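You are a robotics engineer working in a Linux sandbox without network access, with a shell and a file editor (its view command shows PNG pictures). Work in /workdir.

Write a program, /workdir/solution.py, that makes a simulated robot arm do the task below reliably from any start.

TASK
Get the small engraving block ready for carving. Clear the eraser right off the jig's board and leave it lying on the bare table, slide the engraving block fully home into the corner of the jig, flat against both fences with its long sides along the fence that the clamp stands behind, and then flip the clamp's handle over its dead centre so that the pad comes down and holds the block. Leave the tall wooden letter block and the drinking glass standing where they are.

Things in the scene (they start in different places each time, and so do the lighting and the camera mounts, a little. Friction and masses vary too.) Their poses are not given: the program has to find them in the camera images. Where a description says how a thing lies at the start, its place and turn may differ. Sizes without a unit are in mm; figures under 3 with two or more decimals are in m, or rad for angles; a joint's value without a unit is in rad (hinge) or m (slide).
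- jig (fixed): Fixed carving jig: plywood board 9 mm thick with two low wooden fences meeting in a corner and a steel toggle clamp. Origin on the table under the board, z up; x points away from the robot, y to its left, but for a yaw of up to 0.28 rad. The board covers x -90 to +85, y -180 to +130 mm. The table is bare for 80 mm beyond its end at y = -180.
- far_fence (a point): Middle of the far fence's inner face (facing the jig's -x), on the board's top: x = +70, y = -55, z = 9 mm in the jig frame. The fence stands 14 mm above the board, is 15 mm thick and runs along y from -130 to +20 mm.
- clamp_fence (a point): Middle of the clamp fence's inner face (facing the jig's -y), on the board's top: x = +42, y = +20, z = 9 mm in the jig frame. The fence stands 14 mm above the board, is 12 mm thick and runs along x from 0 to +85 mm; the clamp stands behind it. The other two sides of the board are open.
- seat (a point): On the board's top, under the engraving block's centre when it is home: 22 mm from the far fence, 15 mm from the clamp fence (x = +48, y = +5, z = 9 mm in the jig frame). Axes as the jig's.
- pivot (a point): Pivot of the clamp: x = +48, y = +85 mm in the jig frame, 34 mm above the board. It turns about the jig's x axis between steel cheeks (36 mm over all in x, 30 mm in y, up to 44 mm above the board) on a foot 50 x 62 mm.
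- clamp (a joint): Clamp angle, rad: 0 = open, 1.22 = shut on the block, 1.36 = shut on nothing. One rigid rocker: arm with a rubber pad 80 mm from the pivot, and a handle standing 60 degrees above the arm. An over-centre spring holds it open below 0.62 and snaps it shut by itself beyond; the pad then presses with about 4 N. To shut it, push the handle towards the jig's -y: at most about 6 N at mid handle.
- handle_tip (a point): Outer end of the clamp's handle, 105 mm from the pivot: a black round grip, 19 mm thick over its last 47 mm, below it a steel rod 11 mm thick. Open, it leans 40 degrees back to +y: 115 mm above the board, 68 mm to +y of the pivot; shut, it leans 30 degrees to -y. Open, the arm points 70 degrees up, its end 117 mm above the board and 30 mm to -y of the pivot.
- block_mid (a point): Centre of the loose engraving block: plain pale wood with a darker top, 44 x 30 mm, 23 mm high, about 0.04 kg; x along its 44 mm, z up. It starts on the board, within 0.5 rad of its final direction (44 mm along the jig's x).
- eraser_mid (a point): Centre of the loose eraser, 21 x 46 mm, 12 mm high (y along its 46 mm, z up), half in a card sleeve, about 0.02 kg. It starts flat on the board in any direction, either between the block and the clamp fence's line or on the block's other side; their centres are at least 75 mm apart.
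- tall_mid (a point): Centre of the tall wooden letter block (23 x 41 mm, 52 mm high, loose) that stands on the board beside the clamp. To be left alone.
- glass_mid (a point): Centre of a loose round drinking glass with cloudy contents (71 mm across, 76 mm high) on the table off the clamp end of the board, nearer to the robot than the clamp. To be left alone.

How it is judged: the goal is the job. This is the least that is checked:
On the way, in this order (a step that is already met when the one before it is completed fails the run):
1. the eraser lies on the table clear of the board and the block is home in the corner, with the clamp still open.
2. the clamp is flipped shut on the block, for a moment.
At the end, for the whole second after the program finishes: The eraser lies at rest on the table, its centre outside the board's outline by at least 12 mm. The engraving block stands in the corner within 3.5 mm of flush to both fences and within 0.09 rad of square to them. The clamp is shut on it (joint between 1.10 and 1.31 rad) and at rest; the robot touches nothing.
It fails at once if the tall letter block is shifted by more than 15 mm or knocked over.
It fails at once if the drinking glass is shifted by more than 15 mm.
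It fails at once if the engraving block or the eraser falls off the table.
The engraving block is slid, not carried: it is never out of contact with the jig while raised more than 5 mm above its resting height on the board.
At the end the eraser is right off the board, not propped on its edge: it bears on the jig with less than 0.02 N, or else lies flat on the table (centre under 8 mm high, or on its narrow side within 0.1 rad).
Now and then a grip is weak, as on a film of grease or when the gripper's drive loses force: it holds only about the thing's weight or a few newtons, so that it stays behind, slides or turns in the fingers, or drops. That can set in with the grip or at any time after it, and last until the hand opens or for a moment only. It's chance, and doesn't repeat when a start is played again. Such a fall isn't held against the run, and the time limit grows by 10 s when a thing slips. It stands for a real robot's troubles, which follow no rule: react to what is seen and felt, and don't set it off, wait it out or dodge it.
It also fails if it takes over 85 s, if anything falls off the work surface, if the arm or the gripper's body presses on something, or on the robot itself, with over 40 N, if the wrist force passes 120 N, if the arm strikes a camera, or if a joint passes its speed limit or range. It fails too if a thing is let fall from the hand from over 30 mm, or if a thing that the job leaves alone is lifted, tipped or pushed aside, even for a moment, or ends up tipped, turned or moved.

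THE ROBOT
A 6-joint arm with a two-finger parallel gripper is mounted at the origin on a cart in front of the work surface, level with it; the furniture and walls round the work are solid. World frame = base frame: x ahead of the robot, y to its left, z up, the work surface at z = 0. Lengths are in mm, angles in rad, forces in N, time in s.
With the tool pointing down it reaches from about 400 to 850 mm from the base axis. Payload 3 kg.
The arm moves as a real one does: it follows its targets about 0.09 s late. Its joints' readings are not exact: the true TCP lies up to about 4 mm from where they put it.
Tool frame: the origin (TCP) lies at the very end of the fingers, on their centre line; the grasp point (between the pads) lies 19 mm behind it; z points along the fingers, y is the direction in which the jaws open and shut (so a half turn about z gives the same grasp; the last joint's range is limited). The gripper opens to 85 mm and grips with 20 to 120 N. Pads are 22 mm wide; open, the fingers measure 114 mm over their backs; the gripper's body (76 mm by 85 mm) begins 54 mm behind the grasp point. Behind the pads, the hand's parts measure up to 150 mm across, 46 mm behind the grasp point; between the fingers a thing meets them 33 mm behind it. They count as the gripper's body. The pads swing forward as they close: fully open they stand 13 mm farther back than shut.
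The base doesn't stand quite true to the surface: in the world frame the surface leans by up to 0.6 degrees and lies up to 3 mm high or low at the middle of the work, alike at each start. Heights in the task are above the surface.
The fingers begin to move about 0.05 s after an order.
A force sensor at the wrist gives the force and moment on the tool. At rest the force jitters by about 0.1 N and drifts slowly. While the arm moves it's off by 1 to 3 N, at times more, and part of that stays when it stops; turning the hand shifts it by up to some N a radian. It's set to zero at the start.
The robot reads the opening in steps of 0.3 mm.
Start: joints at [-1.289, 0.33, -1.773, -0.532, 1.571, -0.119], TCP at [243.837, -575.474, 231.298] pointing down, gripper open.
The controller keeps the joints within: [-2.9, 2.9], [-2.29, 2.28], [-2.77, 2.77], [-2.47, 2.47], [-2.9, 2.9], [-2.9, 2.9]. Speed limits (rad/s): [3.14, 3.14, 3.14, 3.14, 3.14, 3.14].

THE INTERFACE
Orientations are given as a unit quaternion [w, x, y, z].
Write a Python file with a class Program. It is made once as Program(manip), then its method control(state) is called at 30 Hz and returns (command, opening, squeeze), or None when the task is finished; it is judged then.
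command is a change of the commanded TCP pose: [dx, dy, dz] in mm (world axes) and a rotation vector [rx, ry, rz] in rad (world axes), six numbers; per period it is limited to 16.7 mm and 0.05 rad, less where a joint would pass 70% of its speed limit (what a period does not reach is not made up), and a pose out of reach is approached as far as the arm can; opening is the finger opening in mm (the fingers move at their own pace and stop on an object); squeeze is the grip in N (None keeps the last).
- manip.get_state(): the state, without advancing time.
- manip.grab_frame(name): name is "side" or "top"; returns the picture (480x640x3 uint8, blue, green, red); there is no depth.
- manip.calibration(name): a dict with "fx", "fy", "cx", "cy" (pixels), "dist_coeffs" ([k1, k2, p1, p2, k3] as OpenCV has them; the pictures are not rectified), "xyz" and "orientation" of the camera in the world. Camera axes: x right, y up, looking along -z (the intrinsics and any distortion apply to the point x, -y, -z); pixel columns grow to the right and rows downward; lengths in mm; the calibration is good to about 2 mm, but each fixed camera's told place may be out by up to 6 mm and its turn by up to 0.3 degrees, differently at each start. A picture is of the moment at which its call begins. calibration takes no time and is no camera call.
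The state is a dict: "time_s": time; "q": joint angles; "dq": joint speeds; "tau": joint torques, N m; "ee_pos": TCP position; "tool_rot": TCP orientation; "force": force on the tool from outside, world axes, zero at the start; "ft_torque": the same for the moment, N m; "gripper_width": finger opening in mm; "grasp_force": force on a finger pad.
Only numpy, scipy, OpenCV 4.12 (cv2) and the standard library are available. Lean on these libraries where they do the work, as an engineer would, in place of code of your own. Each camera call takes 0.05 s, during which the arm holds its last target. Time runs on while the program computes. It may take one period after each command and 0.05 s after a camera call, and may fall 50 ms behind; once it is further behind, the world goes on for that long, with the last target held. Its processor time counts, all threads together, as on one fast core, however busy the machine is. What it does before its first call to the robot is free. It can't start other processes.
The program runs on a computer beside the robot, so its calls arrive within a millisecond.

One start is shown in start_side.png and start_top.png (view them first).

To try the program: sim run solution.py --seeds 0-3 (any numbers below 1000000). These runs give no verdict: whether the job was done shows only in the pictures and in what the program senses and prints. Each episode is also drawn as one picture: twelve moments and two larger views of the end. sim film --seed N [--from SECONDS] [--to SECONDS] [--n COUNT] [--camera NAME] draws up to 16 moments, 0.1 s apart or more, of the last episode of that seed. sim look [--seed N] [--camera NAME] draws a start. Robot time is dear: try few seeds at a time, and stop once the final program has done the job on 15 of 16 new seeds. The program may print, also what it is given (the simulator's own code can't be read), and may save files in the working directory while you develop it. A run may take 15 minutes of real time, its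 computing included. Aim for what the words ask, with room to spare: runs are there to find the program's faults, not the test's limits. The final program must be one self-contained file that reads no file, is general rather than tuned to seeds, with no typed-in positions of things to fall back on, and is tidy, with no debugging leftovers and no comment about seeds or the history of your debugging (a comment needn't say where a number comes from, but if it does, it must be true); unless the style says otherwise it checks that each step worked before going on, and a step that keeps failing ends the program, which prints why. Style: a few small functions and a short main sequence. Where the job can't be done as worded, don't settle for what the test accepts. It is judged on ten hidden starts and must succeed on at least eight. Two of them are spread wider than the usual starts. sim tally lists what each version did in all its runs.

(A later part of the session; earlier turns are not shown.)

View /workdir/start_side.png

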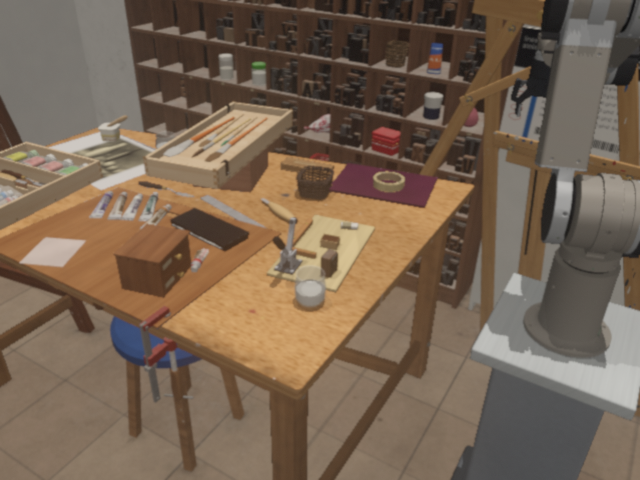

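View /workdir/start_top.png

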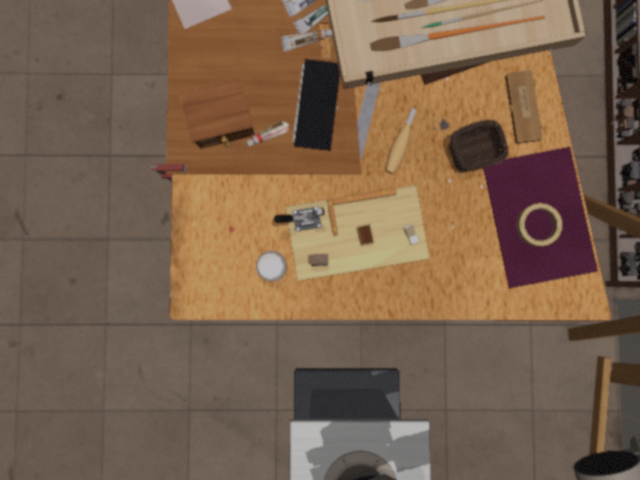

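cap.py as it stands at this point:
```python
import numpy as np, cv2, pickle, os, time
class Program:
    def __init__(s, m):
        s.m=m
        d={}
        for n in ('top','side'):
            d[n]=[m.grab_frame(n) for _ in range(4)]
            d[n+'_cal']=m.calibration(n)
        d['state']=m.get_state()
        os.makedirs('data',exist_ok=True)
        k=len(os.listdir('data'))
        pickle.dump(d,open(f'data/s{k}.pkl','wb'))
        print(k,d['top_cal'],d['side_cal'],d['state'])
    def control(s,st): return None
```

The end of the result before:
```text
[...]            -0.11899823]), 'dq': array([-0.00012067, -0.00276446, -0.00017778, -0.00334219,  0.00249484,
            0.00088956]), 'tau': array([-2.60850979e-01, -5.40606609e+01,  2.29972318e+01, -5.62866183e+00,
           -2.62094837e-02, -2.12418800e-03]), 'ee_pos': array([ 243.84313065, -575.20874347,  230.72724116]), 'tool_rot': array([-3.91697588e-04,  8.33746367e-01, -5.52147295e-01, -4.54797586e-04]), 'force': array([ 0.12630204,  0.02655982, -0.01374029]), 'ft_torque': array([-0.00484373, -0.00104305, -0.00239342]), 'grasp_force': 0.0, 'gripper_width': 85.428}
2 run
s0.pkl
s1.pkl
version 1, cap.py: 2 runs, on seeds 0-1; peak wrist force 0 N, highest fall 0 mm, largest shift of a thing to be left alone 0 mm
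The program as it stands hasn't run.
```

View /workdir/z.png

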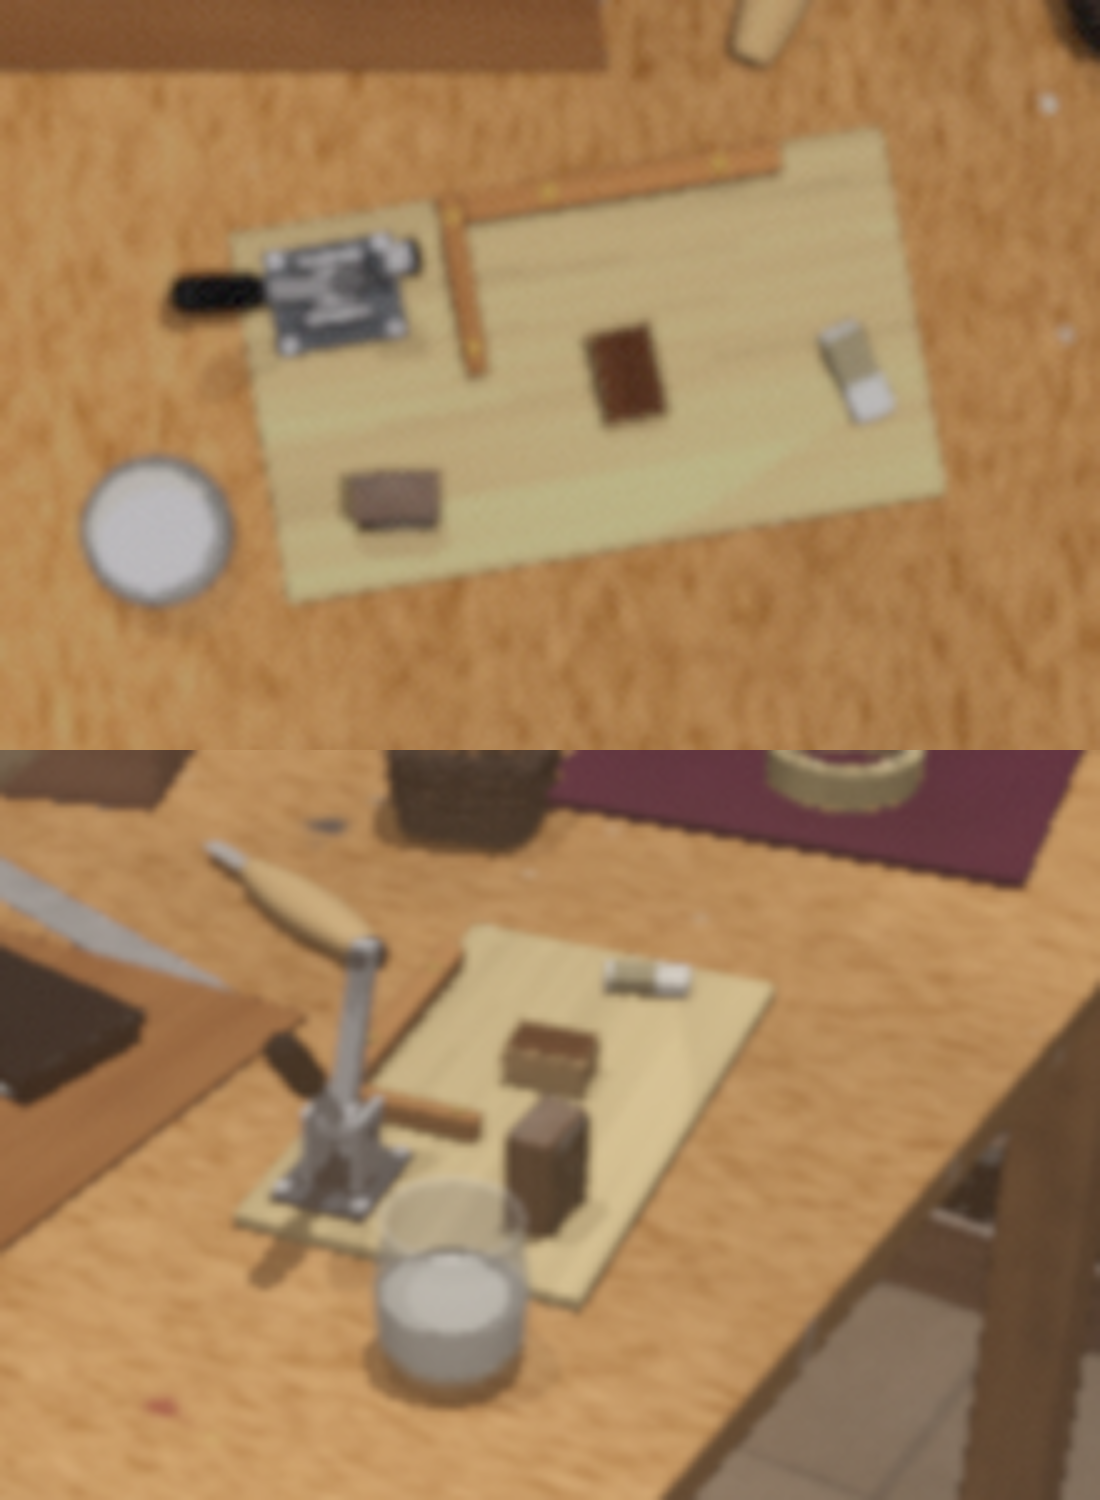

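```bash
cd /workdir; rm -r data; sed -i "s/k=len(os.listdir('data'))/k=int(abs(d['top_cal']['xyz'][0]*1e4))%100000/; s/print(k,.*/print(k)/; s/range(4)/range(3)/" cap.py; sim run cap.py --seeds 0-19 | grep -v -e peaks -e printed | paste - - | tee map.txt
cat > ren.py <<'E'
import re,os
for l in open('map.txt'):
    m=re.match(r'seed (\d+).*\s(\d+)\s*$',l)
    if m: os.rename(f'data/s{m[2]}.pkl',f'data/{int(m[1]):02d}.pkl')
E
python3 ren.py
python3 -c "
import cv2,numpy as np,pickle,glob
D=[pickle.load(open(f,'rb')) for f in sorted(glob.glob('data/*.pkl'))]
t=[cv2.resize(d['top'][0][130:340,220:520],None,fx=1.5,fy=1.5,interpolation=cv2.INTER_CUBIC) for d in D]
cv2.imwrite('z.png',np.vstack([np.hstack(t[i:i+4]) for i in range(0,20,4)]))
t=[cv2.resize(d['side'][0][170:340,220:440],None,fx=2,fy=2,interpolation=cv2.INTER_CUBIC) for d in D]
cv2.imwrite('z2.png',np.vstack([np.hstack(t[i:i+4]) for i in range(0,20,4)]))"
```

View /workdir/z.png

View /workdir/z2.png

```text
seed 0: ran (1.6 s)	    71133
seed 1: ran (1.6 s)	    69274
seed 2: ran (1.65 s, 0.05 s of it while the program computed)	    29556
seed 3: ran (1.6 s)	    82483
seed 4: ran (1.6 s)	    91461
seed 5: ran (1.6 s)	    33124
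seed 6: ran (1.6 s)	    10845
seed 7: ran (1.6 s)	    82751
seed 8: ran (1.66 s, 0.06 s of it while the program computed)	    22530
seed 9: ran (1.6 s)	    9371
seed 10: ran (1.6 s)	    58919
seed 11: ran (1.6 s)	    44728
seed 12: ran (1.65 s, 0.05 s of it while the program computed)	    78771
seed 13: ran (1.6 s)	    72396
seed 14: ran (1.6 s)	    33003
seed 15: ran (1.6 s)	    70694
seed 16: ran (1.6 s)	    7480
seed 17: ran (1.6 s)	    42427
seed 18: ran (1.6 s)	    78553
seed 19: ran (1.6 s)	    83400
20 run
```

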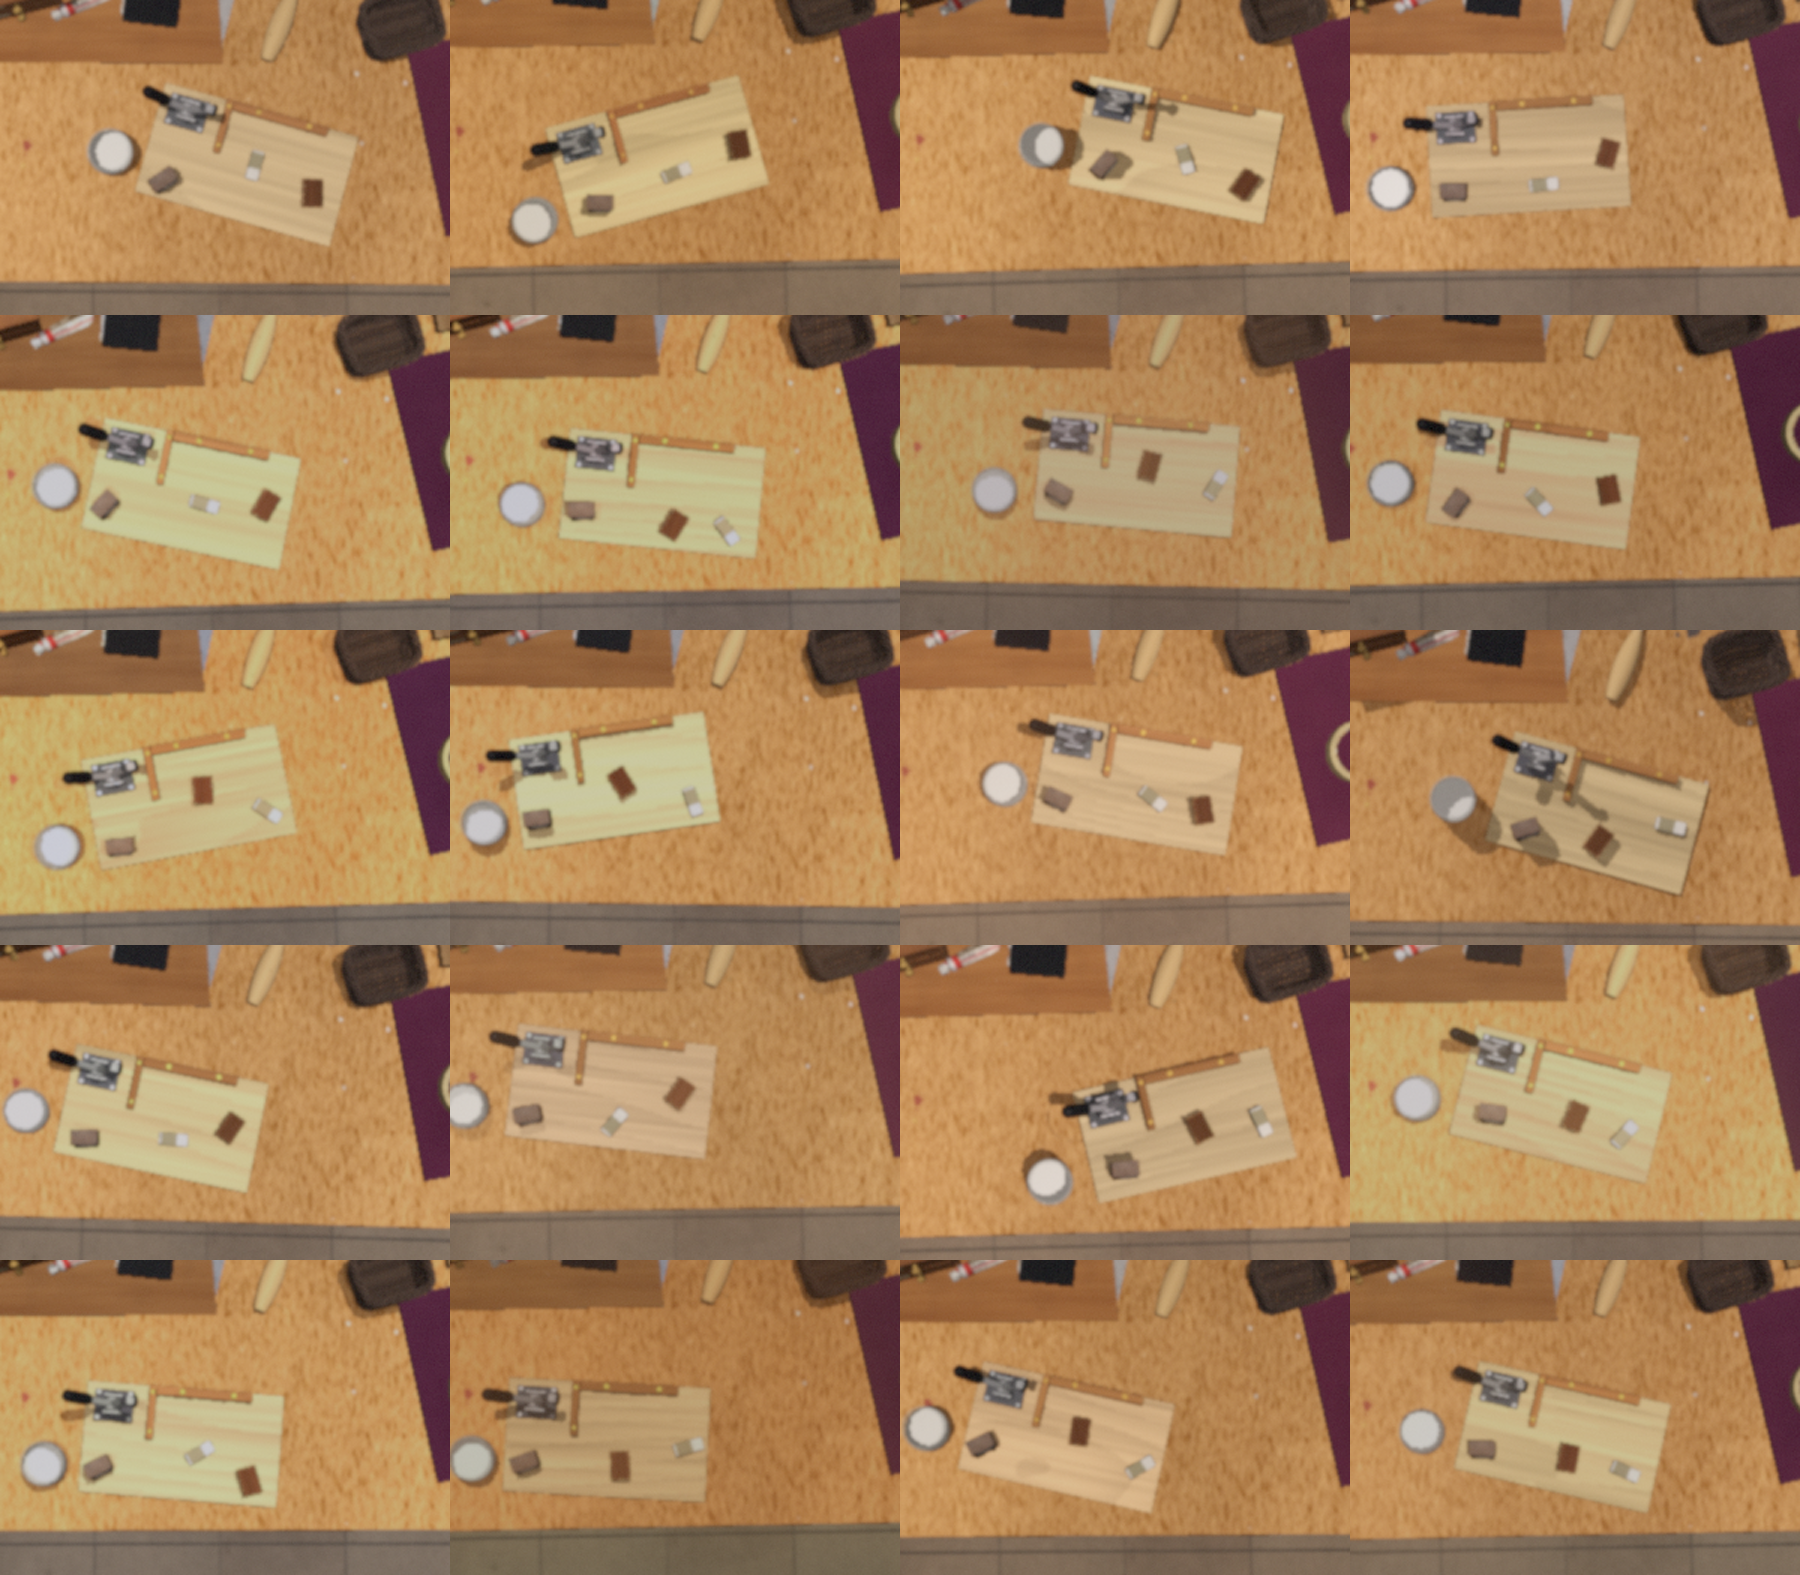

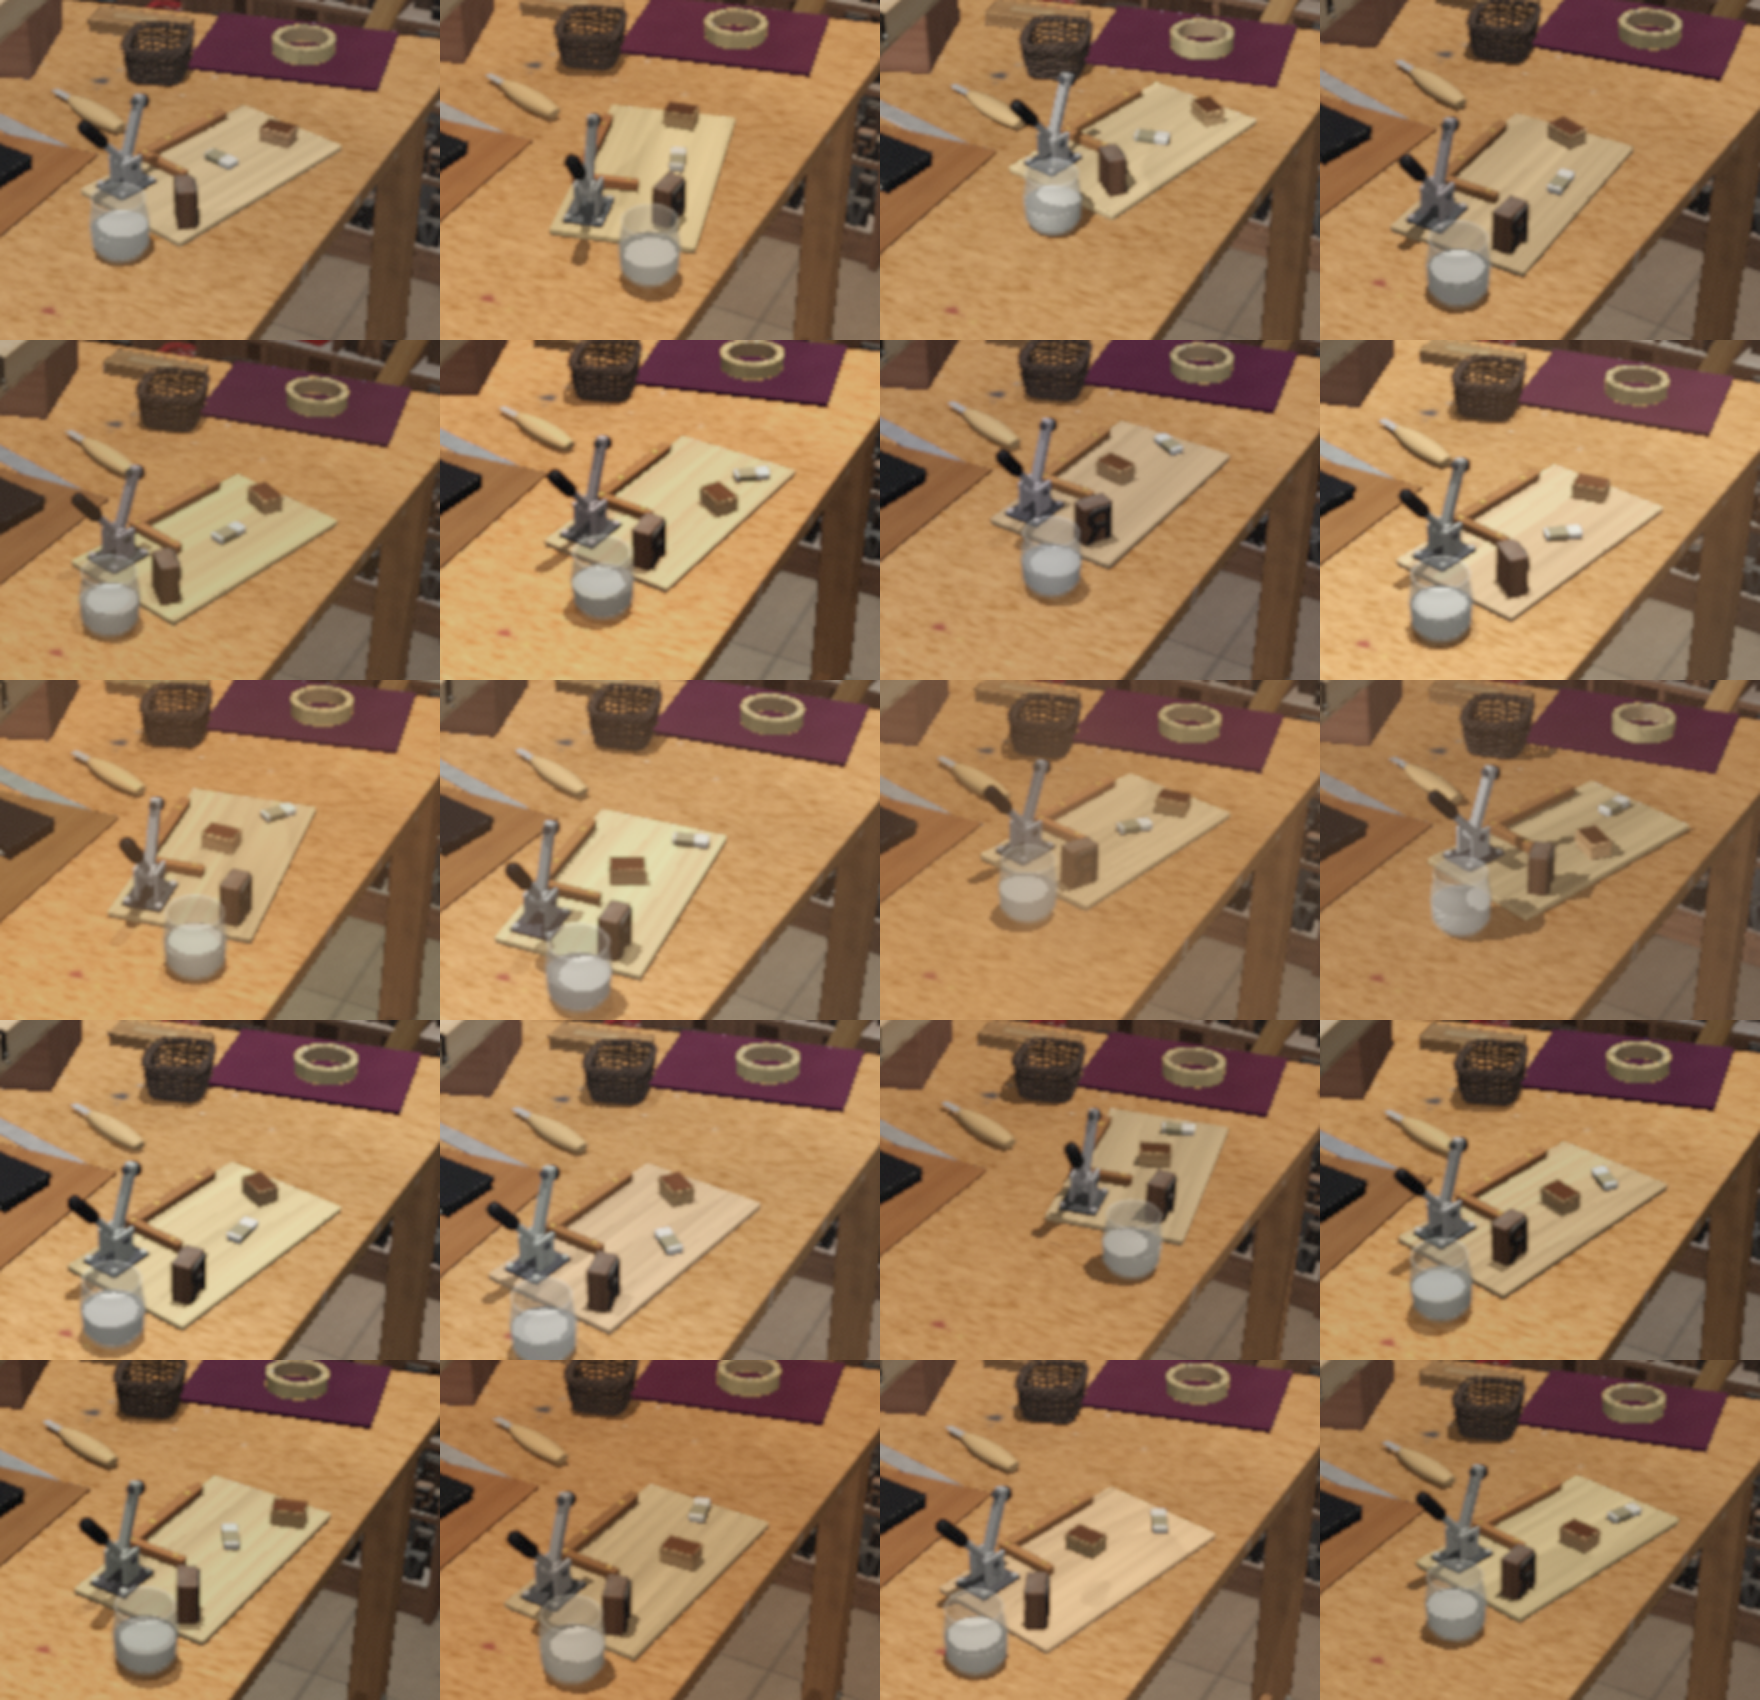

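```bash
cd /workdir; cat > v0.py <<'E'
import cv2,numpy as np,pickle,glob
from scipy.spatial.transform import Rotation as R
D=[pickle.load(open(f,'rb')) for f in sorted(glob.glob('data/*.pkl'))]
def proj(c,P):
    q=c['orientation'];p=(P-c['xyz'])@R.from_quat([*q[1:],q[0]]).as_matrix()
    x=p[...,0]/-p[...,2];y=p[...,1]/p[...,2];k=1+c['dist_coeffs'][0]*(x*x+y*y)
    return (c['fx']*x*k+c['cx']).astype('f'),(c['fy']*y*k+c['cy']).astype('f')
if __name__=='__main__':
  rows=[]
  for i in (0,2,6,8,10,11,13,17):
    d=D[i];im=np.mean(d['top'],0).astype('f')
    X,Y=np.meshgrid(np.arange(720,430,-1.),np.arange(330,-200,-1.),indexing='ij')
    r=cv2.remap(im,*proj(d['top_cal'],np.dstack([X,Y,0*X+9])),cv2.INTER_CUBIC)
    L=np.log(r+5)
    f=lambda a,lo,hi:np.dstack([np.clip((a-lo)/(hi-lo)*255,0,255)]*3)
    rows.append(np.hstack([r,f(L[...,0]-L[...,2],-1,0.1),f(L[...,1]-L[...,2],-.5,.1)]))
  cv2.imwrite('z.png',np.vstack(rows))
  print(np.std(D[0]['top'],0).mean())
E
python3 v0.py
```

View /workdir/z.png

```text
0.8732418681000297
[ WARN:0@15.874] global loadsave.cpp:1063 imwrite_ Unsupported depth image for selected encoder is fallbacked to CV_8U.
```

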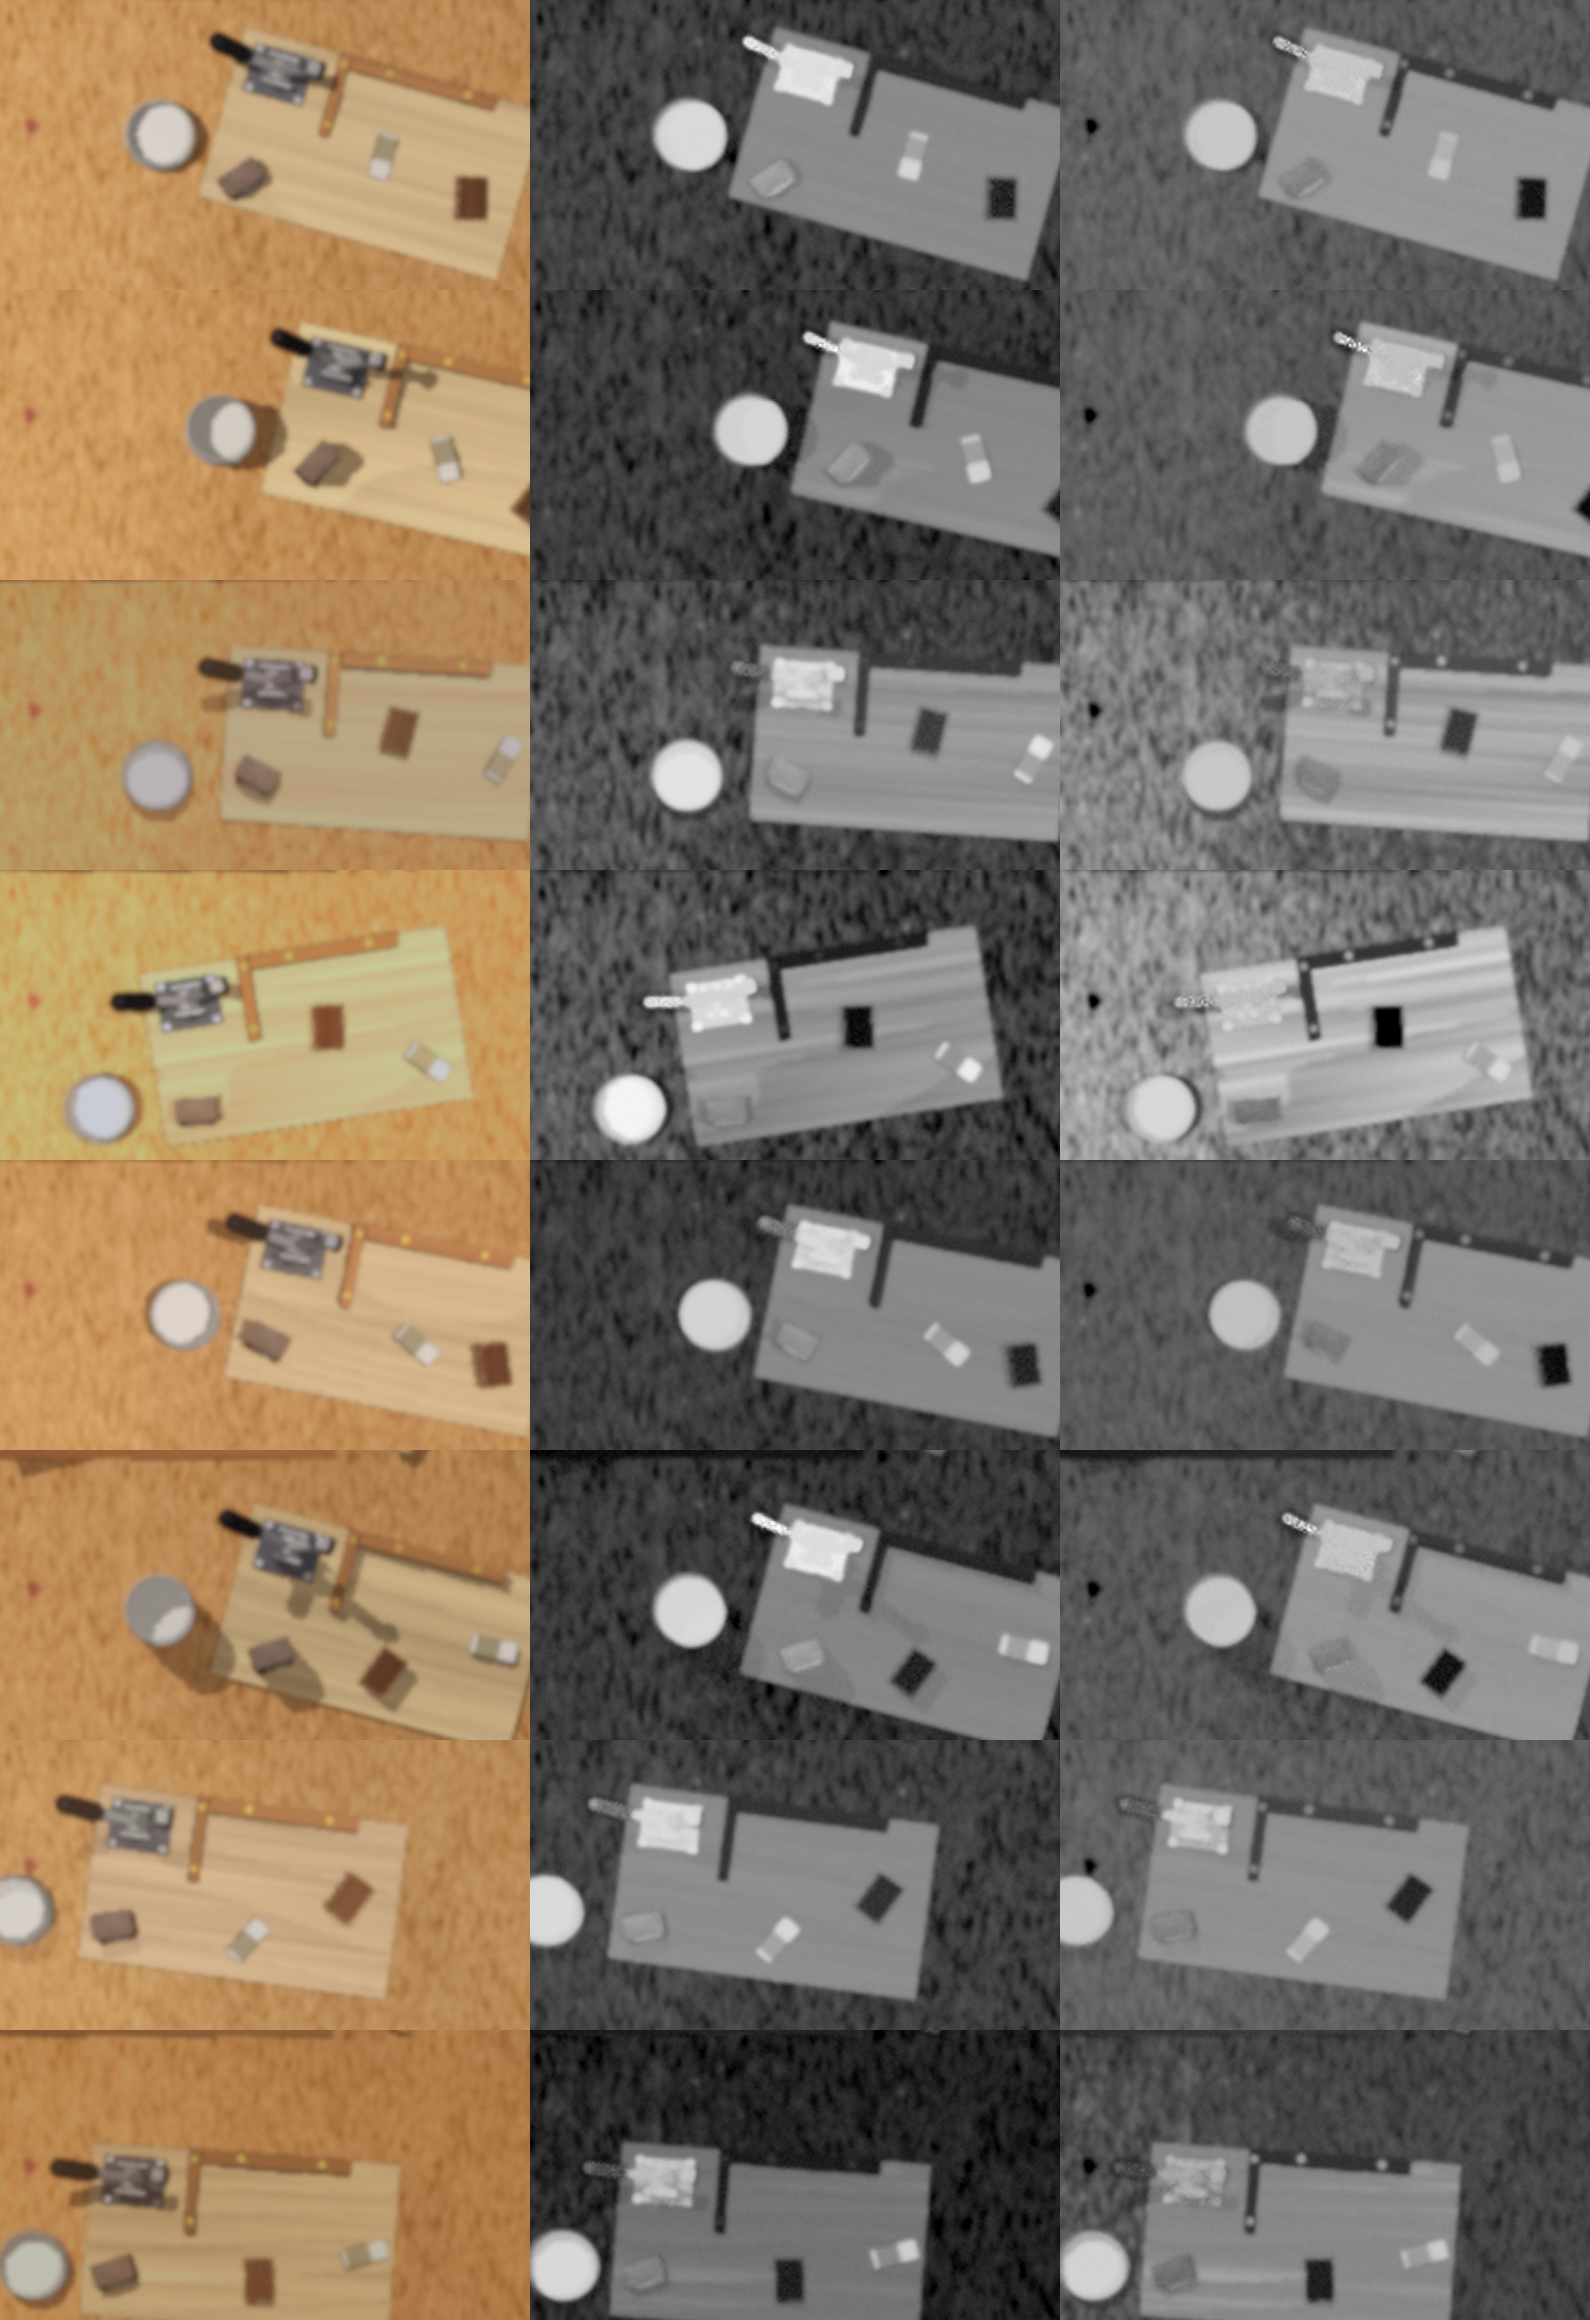

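```bash
cd /workdir; cat > vis.py <<'E'
import cv2
import numpy as np
from scipy.optimize import minimize
from scipy.spatial.transform import Rotation

BOARD_TOP = 9.0
JIG_SHAPE = [(-90, 85, -180, 130, 1.0), (70, 85, -130, 20, -0.3), (0, 85, 20, 32, -0.3), (23, 73, 54, 116, 2.0)]
BLOCK_SHAPE = [(-22, 22, -15, 15, 1.0)]
ERASER_SHAPE = [(-23, 23, -10.5, 10.5, 1.0), (-19, 6, -10.5, 10.5, 0.35)]

def rotation(wxyz):
    return Rotation.from_quat(np.roll(wxyz, -1))

def planar(x, y, yaw):
    c, s = np.cos(yaw), np.sin(yaw)
    return np.array([[c, -s, x], [s, c, y], [0, 0, 1]])

class View:
    def __init__(self, frames, cal):
        lens = np.array([[cal["fx"], 0, cal["cx"]], [0, cal["fy"], cal["cy"]], [0, 0, 1]])
        picture = np.mean(frames, axis=0, dtype=np.float32)
        picture = cv2.undistort(picture, lens, np.asarray(cal["dist_coeffs"]))
        self.blue, self.green, self.red = cv2.split(np.log(picture + 5))
        axes = np.diag([1, -1, -1]) @ rotation(cal["orientation"]).as_matrix().T
        self.projection = lens @ np.column_stack([axes, -axes @ cal["xyz"]])

    def sample(self, image, frame, z, half, step):
        p = self.projection
        plane = np.column_stack([p[:, 0], p[:, 1], p[:, 2] * z + p[:, 3]])
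        nx, ny = (int(h / step) for h in half)
        grid = np.array([[step, 0, -nx * step], [0, step, -ny * step], [0, 0, 1]])
        return cv2.warpPerspective(image, plane @ frame @ grid, (2 * nx + 1, 2 * ny + 1),
                                   flags=cv2.INTER_LINEAR | cv2.WARP_INVERSE_MAP, borderMode=cv2.BORDER_REPLICATE)

def edge_weights(shape, step):
    half = np.abs(np.array(shape)[:, :4]).reshape(-1, 2, 2).max(axis=(0, 2)) + 12
    x, y = np.meshgrid(*(np.arange(-int(h / step), int(h / step) + 1) * step for h in half))
    drawing = np.zeros(x.shape, np.float32)
    for x0, x1, y0, y1, shade in shape:
        cover = (np.clip(np.minimum(x - x0, x1 - x) / step + 0.5, 0, 1) * np.clip(np.minimum(y - y0, y1 - y) / step + 0.5, 0, 1))
        drawing += cover * (shade - drawing)
    weights = cv2.GaussianBlur(drawing, None, 1.5 / step) - cv2.GaussianBlur(drawing, None, 5 / step)
    return weights / np.sum(weights * drawing), half

def locate(view, image, shape, z, frame, area, yaws, step=2.0):
    weights, half = edge_weights(shape, step)
    x0, x1, y0, y1 = area
    middle = ((x0 + x1) / 2, (y0 + y1) / 2)
    radius = np.hypot(x1 - x0, y1 - y0) / 2
    best = (-np.inf, None)
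    for yaw in yaws:
        turned = planar(*middle, yaw)
        scores = cv2.matchTemplate(view.sample(image, frame @ turned, z, half + radius, step), weights, cv2.TM_CCORR)
        v, u = (np.indices(scores.shape) - (np.array(scores.shape)[:, None, None] - 1) / 2) * step
        x, y = (turned[i, 0] * u + turned[i, 1] * v + turned[i, 2] for i in (0, 1))
        scores[(x < x0) | (x > x1) | (y < y0) | (y > y1)] = -np.inf
        k = scores.argmax()
        if scores.flat[k] > best[0]:
            best = (scores.flat[k], np.array([x.flat[k], y.flat[k], yaw]))
    def cost(pose):
        return -np.sum(weights * view.sample(image, frame @ planar(*pose), z, half, step))
    simplex = best[1] + np.vstack([np.zeros(3), np.diag([2, 2, 2 / max(half)])])
    fit = minimize(cost, best[1], method="Nelder-Mead", options={"initial_simplex": simplex, "xatol": 0.03})
    return fit.x, -fit.fun

def paleness(view): return np.clip(view.blue-view.red,-1.0,0.0)
def find_jig(view):
    return locate(view, paleness(view), JIG_SHAPE, BOARD_TOP, np.eye(3), (420, 780, -250, 300), np.arange(-0.42, 0.43, 0.035), 3.0)
def board_level(view,image,jig):
    return np.median(view.sample(image,jig@planar(-10,-80,0),BOARD_TOP,(70,90),4))
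def find_block(view,jig):
    dark=board_level(view,view.red,jig)-view.red
    p=paleness(view)
    brown=board_level(view,p,jig)-p
    return locate(view,np.clip(np.minimum(dark,brown),0,.4),BLOCK_SHAPE,BOARD_TOP+23,jig,(-90,60,-180,15),np.arange(-1.5,1.6,0.15))
def find_eraser(view,jig):
    p=paleness(view)
    return locate(view,np.maximum(p,board_level(view,p,jig)-0.05),ERASER_SHAPE,BOARD_TOP+12,jig,(-120,100,-270,25),np.arange(-np.pi,np.pi,0.2))
E
cat > tv.py <<'E'
from vis import *
import pickle,glob,time
cv2.setNumThreads(1)
T=[]
for f in sorted(glob.glob('data/*.pkl')):
    d=pickle.load(open(f,'rb'));t0=time.time()
    v=View(d['top'][:2],d['top_cal'])
    j,sj=find_jig(v);J=planar(*j);t1=time.time()
    b,sb=find_block(v,J);e,se=find_eraser(v,J);t2=time.time()
    vs=View(d['side'][:2],d['side_cal']); js,_=find_jig(vs)
    np.set_printoptions(precision=2,suppress=True)
    print(f[5:7],j,round(sj,2),b,round(sb,2),e,round(se,2),'side',js-j,'%.2f %.2f'%(t1-t0,t2-t1))
    im=np.exp(cv2.merge([v.blue,v.green,v.red]))
    F=J@planar(0,-25,0)
    o=v.sample(im,F,15,(110,175),.6).clip(0,255).astype('u1');c=np.array([int(110/.6),int(175/.6)])
    for sh,P,z in((JIG_SHAPE,(0,0,0),9),(BLOCK_SHAPE,b,32),(ERASER_SHAPE,e,21)):
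      for x0,x1,y0,y1,_ in sh:
        p=(J@planar(*P)@np.array([[x0,x1,x1,x0],[y0,y0,y1,y1],[1]*4]));C=d['top_cal']['xyz']
        p[:2]=C[:2,None]+(p[:2]-C[:2,None])*(C[2]-15)/(C[2]-z)
        p=(np.linalg.inv(F)@p)[:2].T/.6+c
        cv2.polylines(o,[(p*16).astype('i')],True,(255,0,0),1,cv2.LINE_AA,4)
    T.append(o)
cv2.imwrite('z.png',np.vstack([np.hstack(T[i:i+5]) for i in range(0,20,5)]))
E
python3 tv.py
```

View /workdir/z.png

```text
00 [576.36 -17.49  -0.28] 0.26 [ -20.75 -130.1     0.24] 0.25 [ -2.83 -36.09  -3.12] 0.23 side [-11.77  13.27  -0.01] 1.61 0.09
01 [538.35  28.03   0.25] 0.29 [ -20.11 -146.67   -0.1 ] 0.26 [-34.93 -46.05  -1.48] 0.21 side [  2.83 -14.22  -0.01] 1.01 0.10
02 [576.42 -78.81  -0.23] 0.28 [ -38.56 -136.24   -0.44] 0.27 [-17.12 -39.34  -2.65] 0.24 side [ 0.54 10.46 -0.01] 0.29 0.09
03 [559.18  76.95   0.05] 0.25 [  -8.67 -146.67   -0.34] 0.23 [-49.77 -46.08  -1.52] 0.25 side [ 4.6  -7.7  -0.01] 0.10 0.08
04 [555.85  47.09  -0.24] 0.3 [   0.31 -137.06   -0.31] 0.29 [-16.79 -47.03  -1.63] 0.24 side [ 3.3   1.66 -0.01] 0.49 0.08
05 [538.67  20.17  -0.12] 0.31 [-52.19 -45.21  -0.46] 0.29 [ -52.71 -129.2    -2.42] 0.23 side [ 1.53 -3.47 -0.  ] 0.14 0.11
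06 [561.74 -24.75  -0.07] 0.27 [  7.38 -40.81  -0.18] 0.23 [ -11.33 -147.48   -0.46] 0.24 side [ 1.99 -3.61 -0.02] 0.11 0.09
07 [546.52  43.88  -0.15] 0.3 [  -5.31 -138.84    0.32] 0.29 [-36.22 -36.96  -2.26] 0.29 side [-0.1  -1.39 -0.01] 0.12 0.10
08 [553.62  49.34   0.16] 0.29 [ -0.28 -46.    -0.12] 0.29 [ -48.88 -139.76   -2.36] 0.25 side [  2.13 -16.35  -0.01] 0.13 0.09
09 [578.37 116.93   0.15] 0.33 [-11.08 -36.24   0.41] 0.31 [ -53.22 -140.89   -2.93] 0.19 side [-12.22  16.33   0.01] 0.15 0.11
10 [567.18 -38.59  -0.2 ] 0.26 [ -28.48 -128.24    0.32] 0.25 [-22.37 -51.96  -2.09] 0.23 side [-2.84  9.37 -0.01] 0.27 0.08
11 [550.72 -27.94  -0.26] 0.28 [-47.   -35.57  -0.37] 0.24 [   5.62 -136.67   -1.53] 0.28 side [22.28 -3.85 -0.03] 0.12 0.09
12 [548.56  97.04  -0.18] 0.29 [   1.43 -131.98   -0.4 ] 0.27 [-32.44 -50.4   -1.48] 0.24 side [ 3.15 -4.71 -0.01] 0.12 0.09
13 [574.91 111.94  -0.13] 0.24 [   2.68 -129.85   -0.5 ] 0.25 [-50.77 -36.34  -0.57] 0.23 side [-6.22 -6.69 -0.02] 0.15 0.11
14 [538.03 -78.71   0.21] 0.28 [-13.6  -41.46   0.23] 0.27 [ -25.39 -138.05   -2.96] 0.24 side [ 6.11 -8.23 -0.01] 0.36 0.08
15 [568.99  35.5   -0.25] 0.25 [-20.39 -50.81  -0.14] 0.26 [ -26.88 -130.65   -0.49] 0.23 side [-3.72 -1.13 -0.02] 0.12 0.10
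16 [517.72  72.63  -0.08] 0.3 [ -53.44 -132.45    0.36] 0.3 [-15.63 -54.61  -0.92] 0.2 side [ 9.34 -6.26 -0.01] 0.13 0.08
17 [514.68 115.18  -0.07] 0.25 [-41.99 -47.23   0.11] 0.23 [  -7.35 -149.27   -1.25] 0.28 side [  6.54 -15.95  -0.01] 0.12 0.09
18 [546.11 109.3   -0.23] 0.26 [  7.14 -44.1    0.08] 0.24 [ -25.12 -146.94   -0.83] 0.25 side [-2.03 -1.52 -0.02] 0.13 0.09
19 [547.74  22.76  -0.24] 0.27 [-36.77 -39.34   0.04] 0.26 [ -35.95 -130.86   -1.77] 0.23 side [ 5.84 -7.61 -0.02] 0.12 0.09
```

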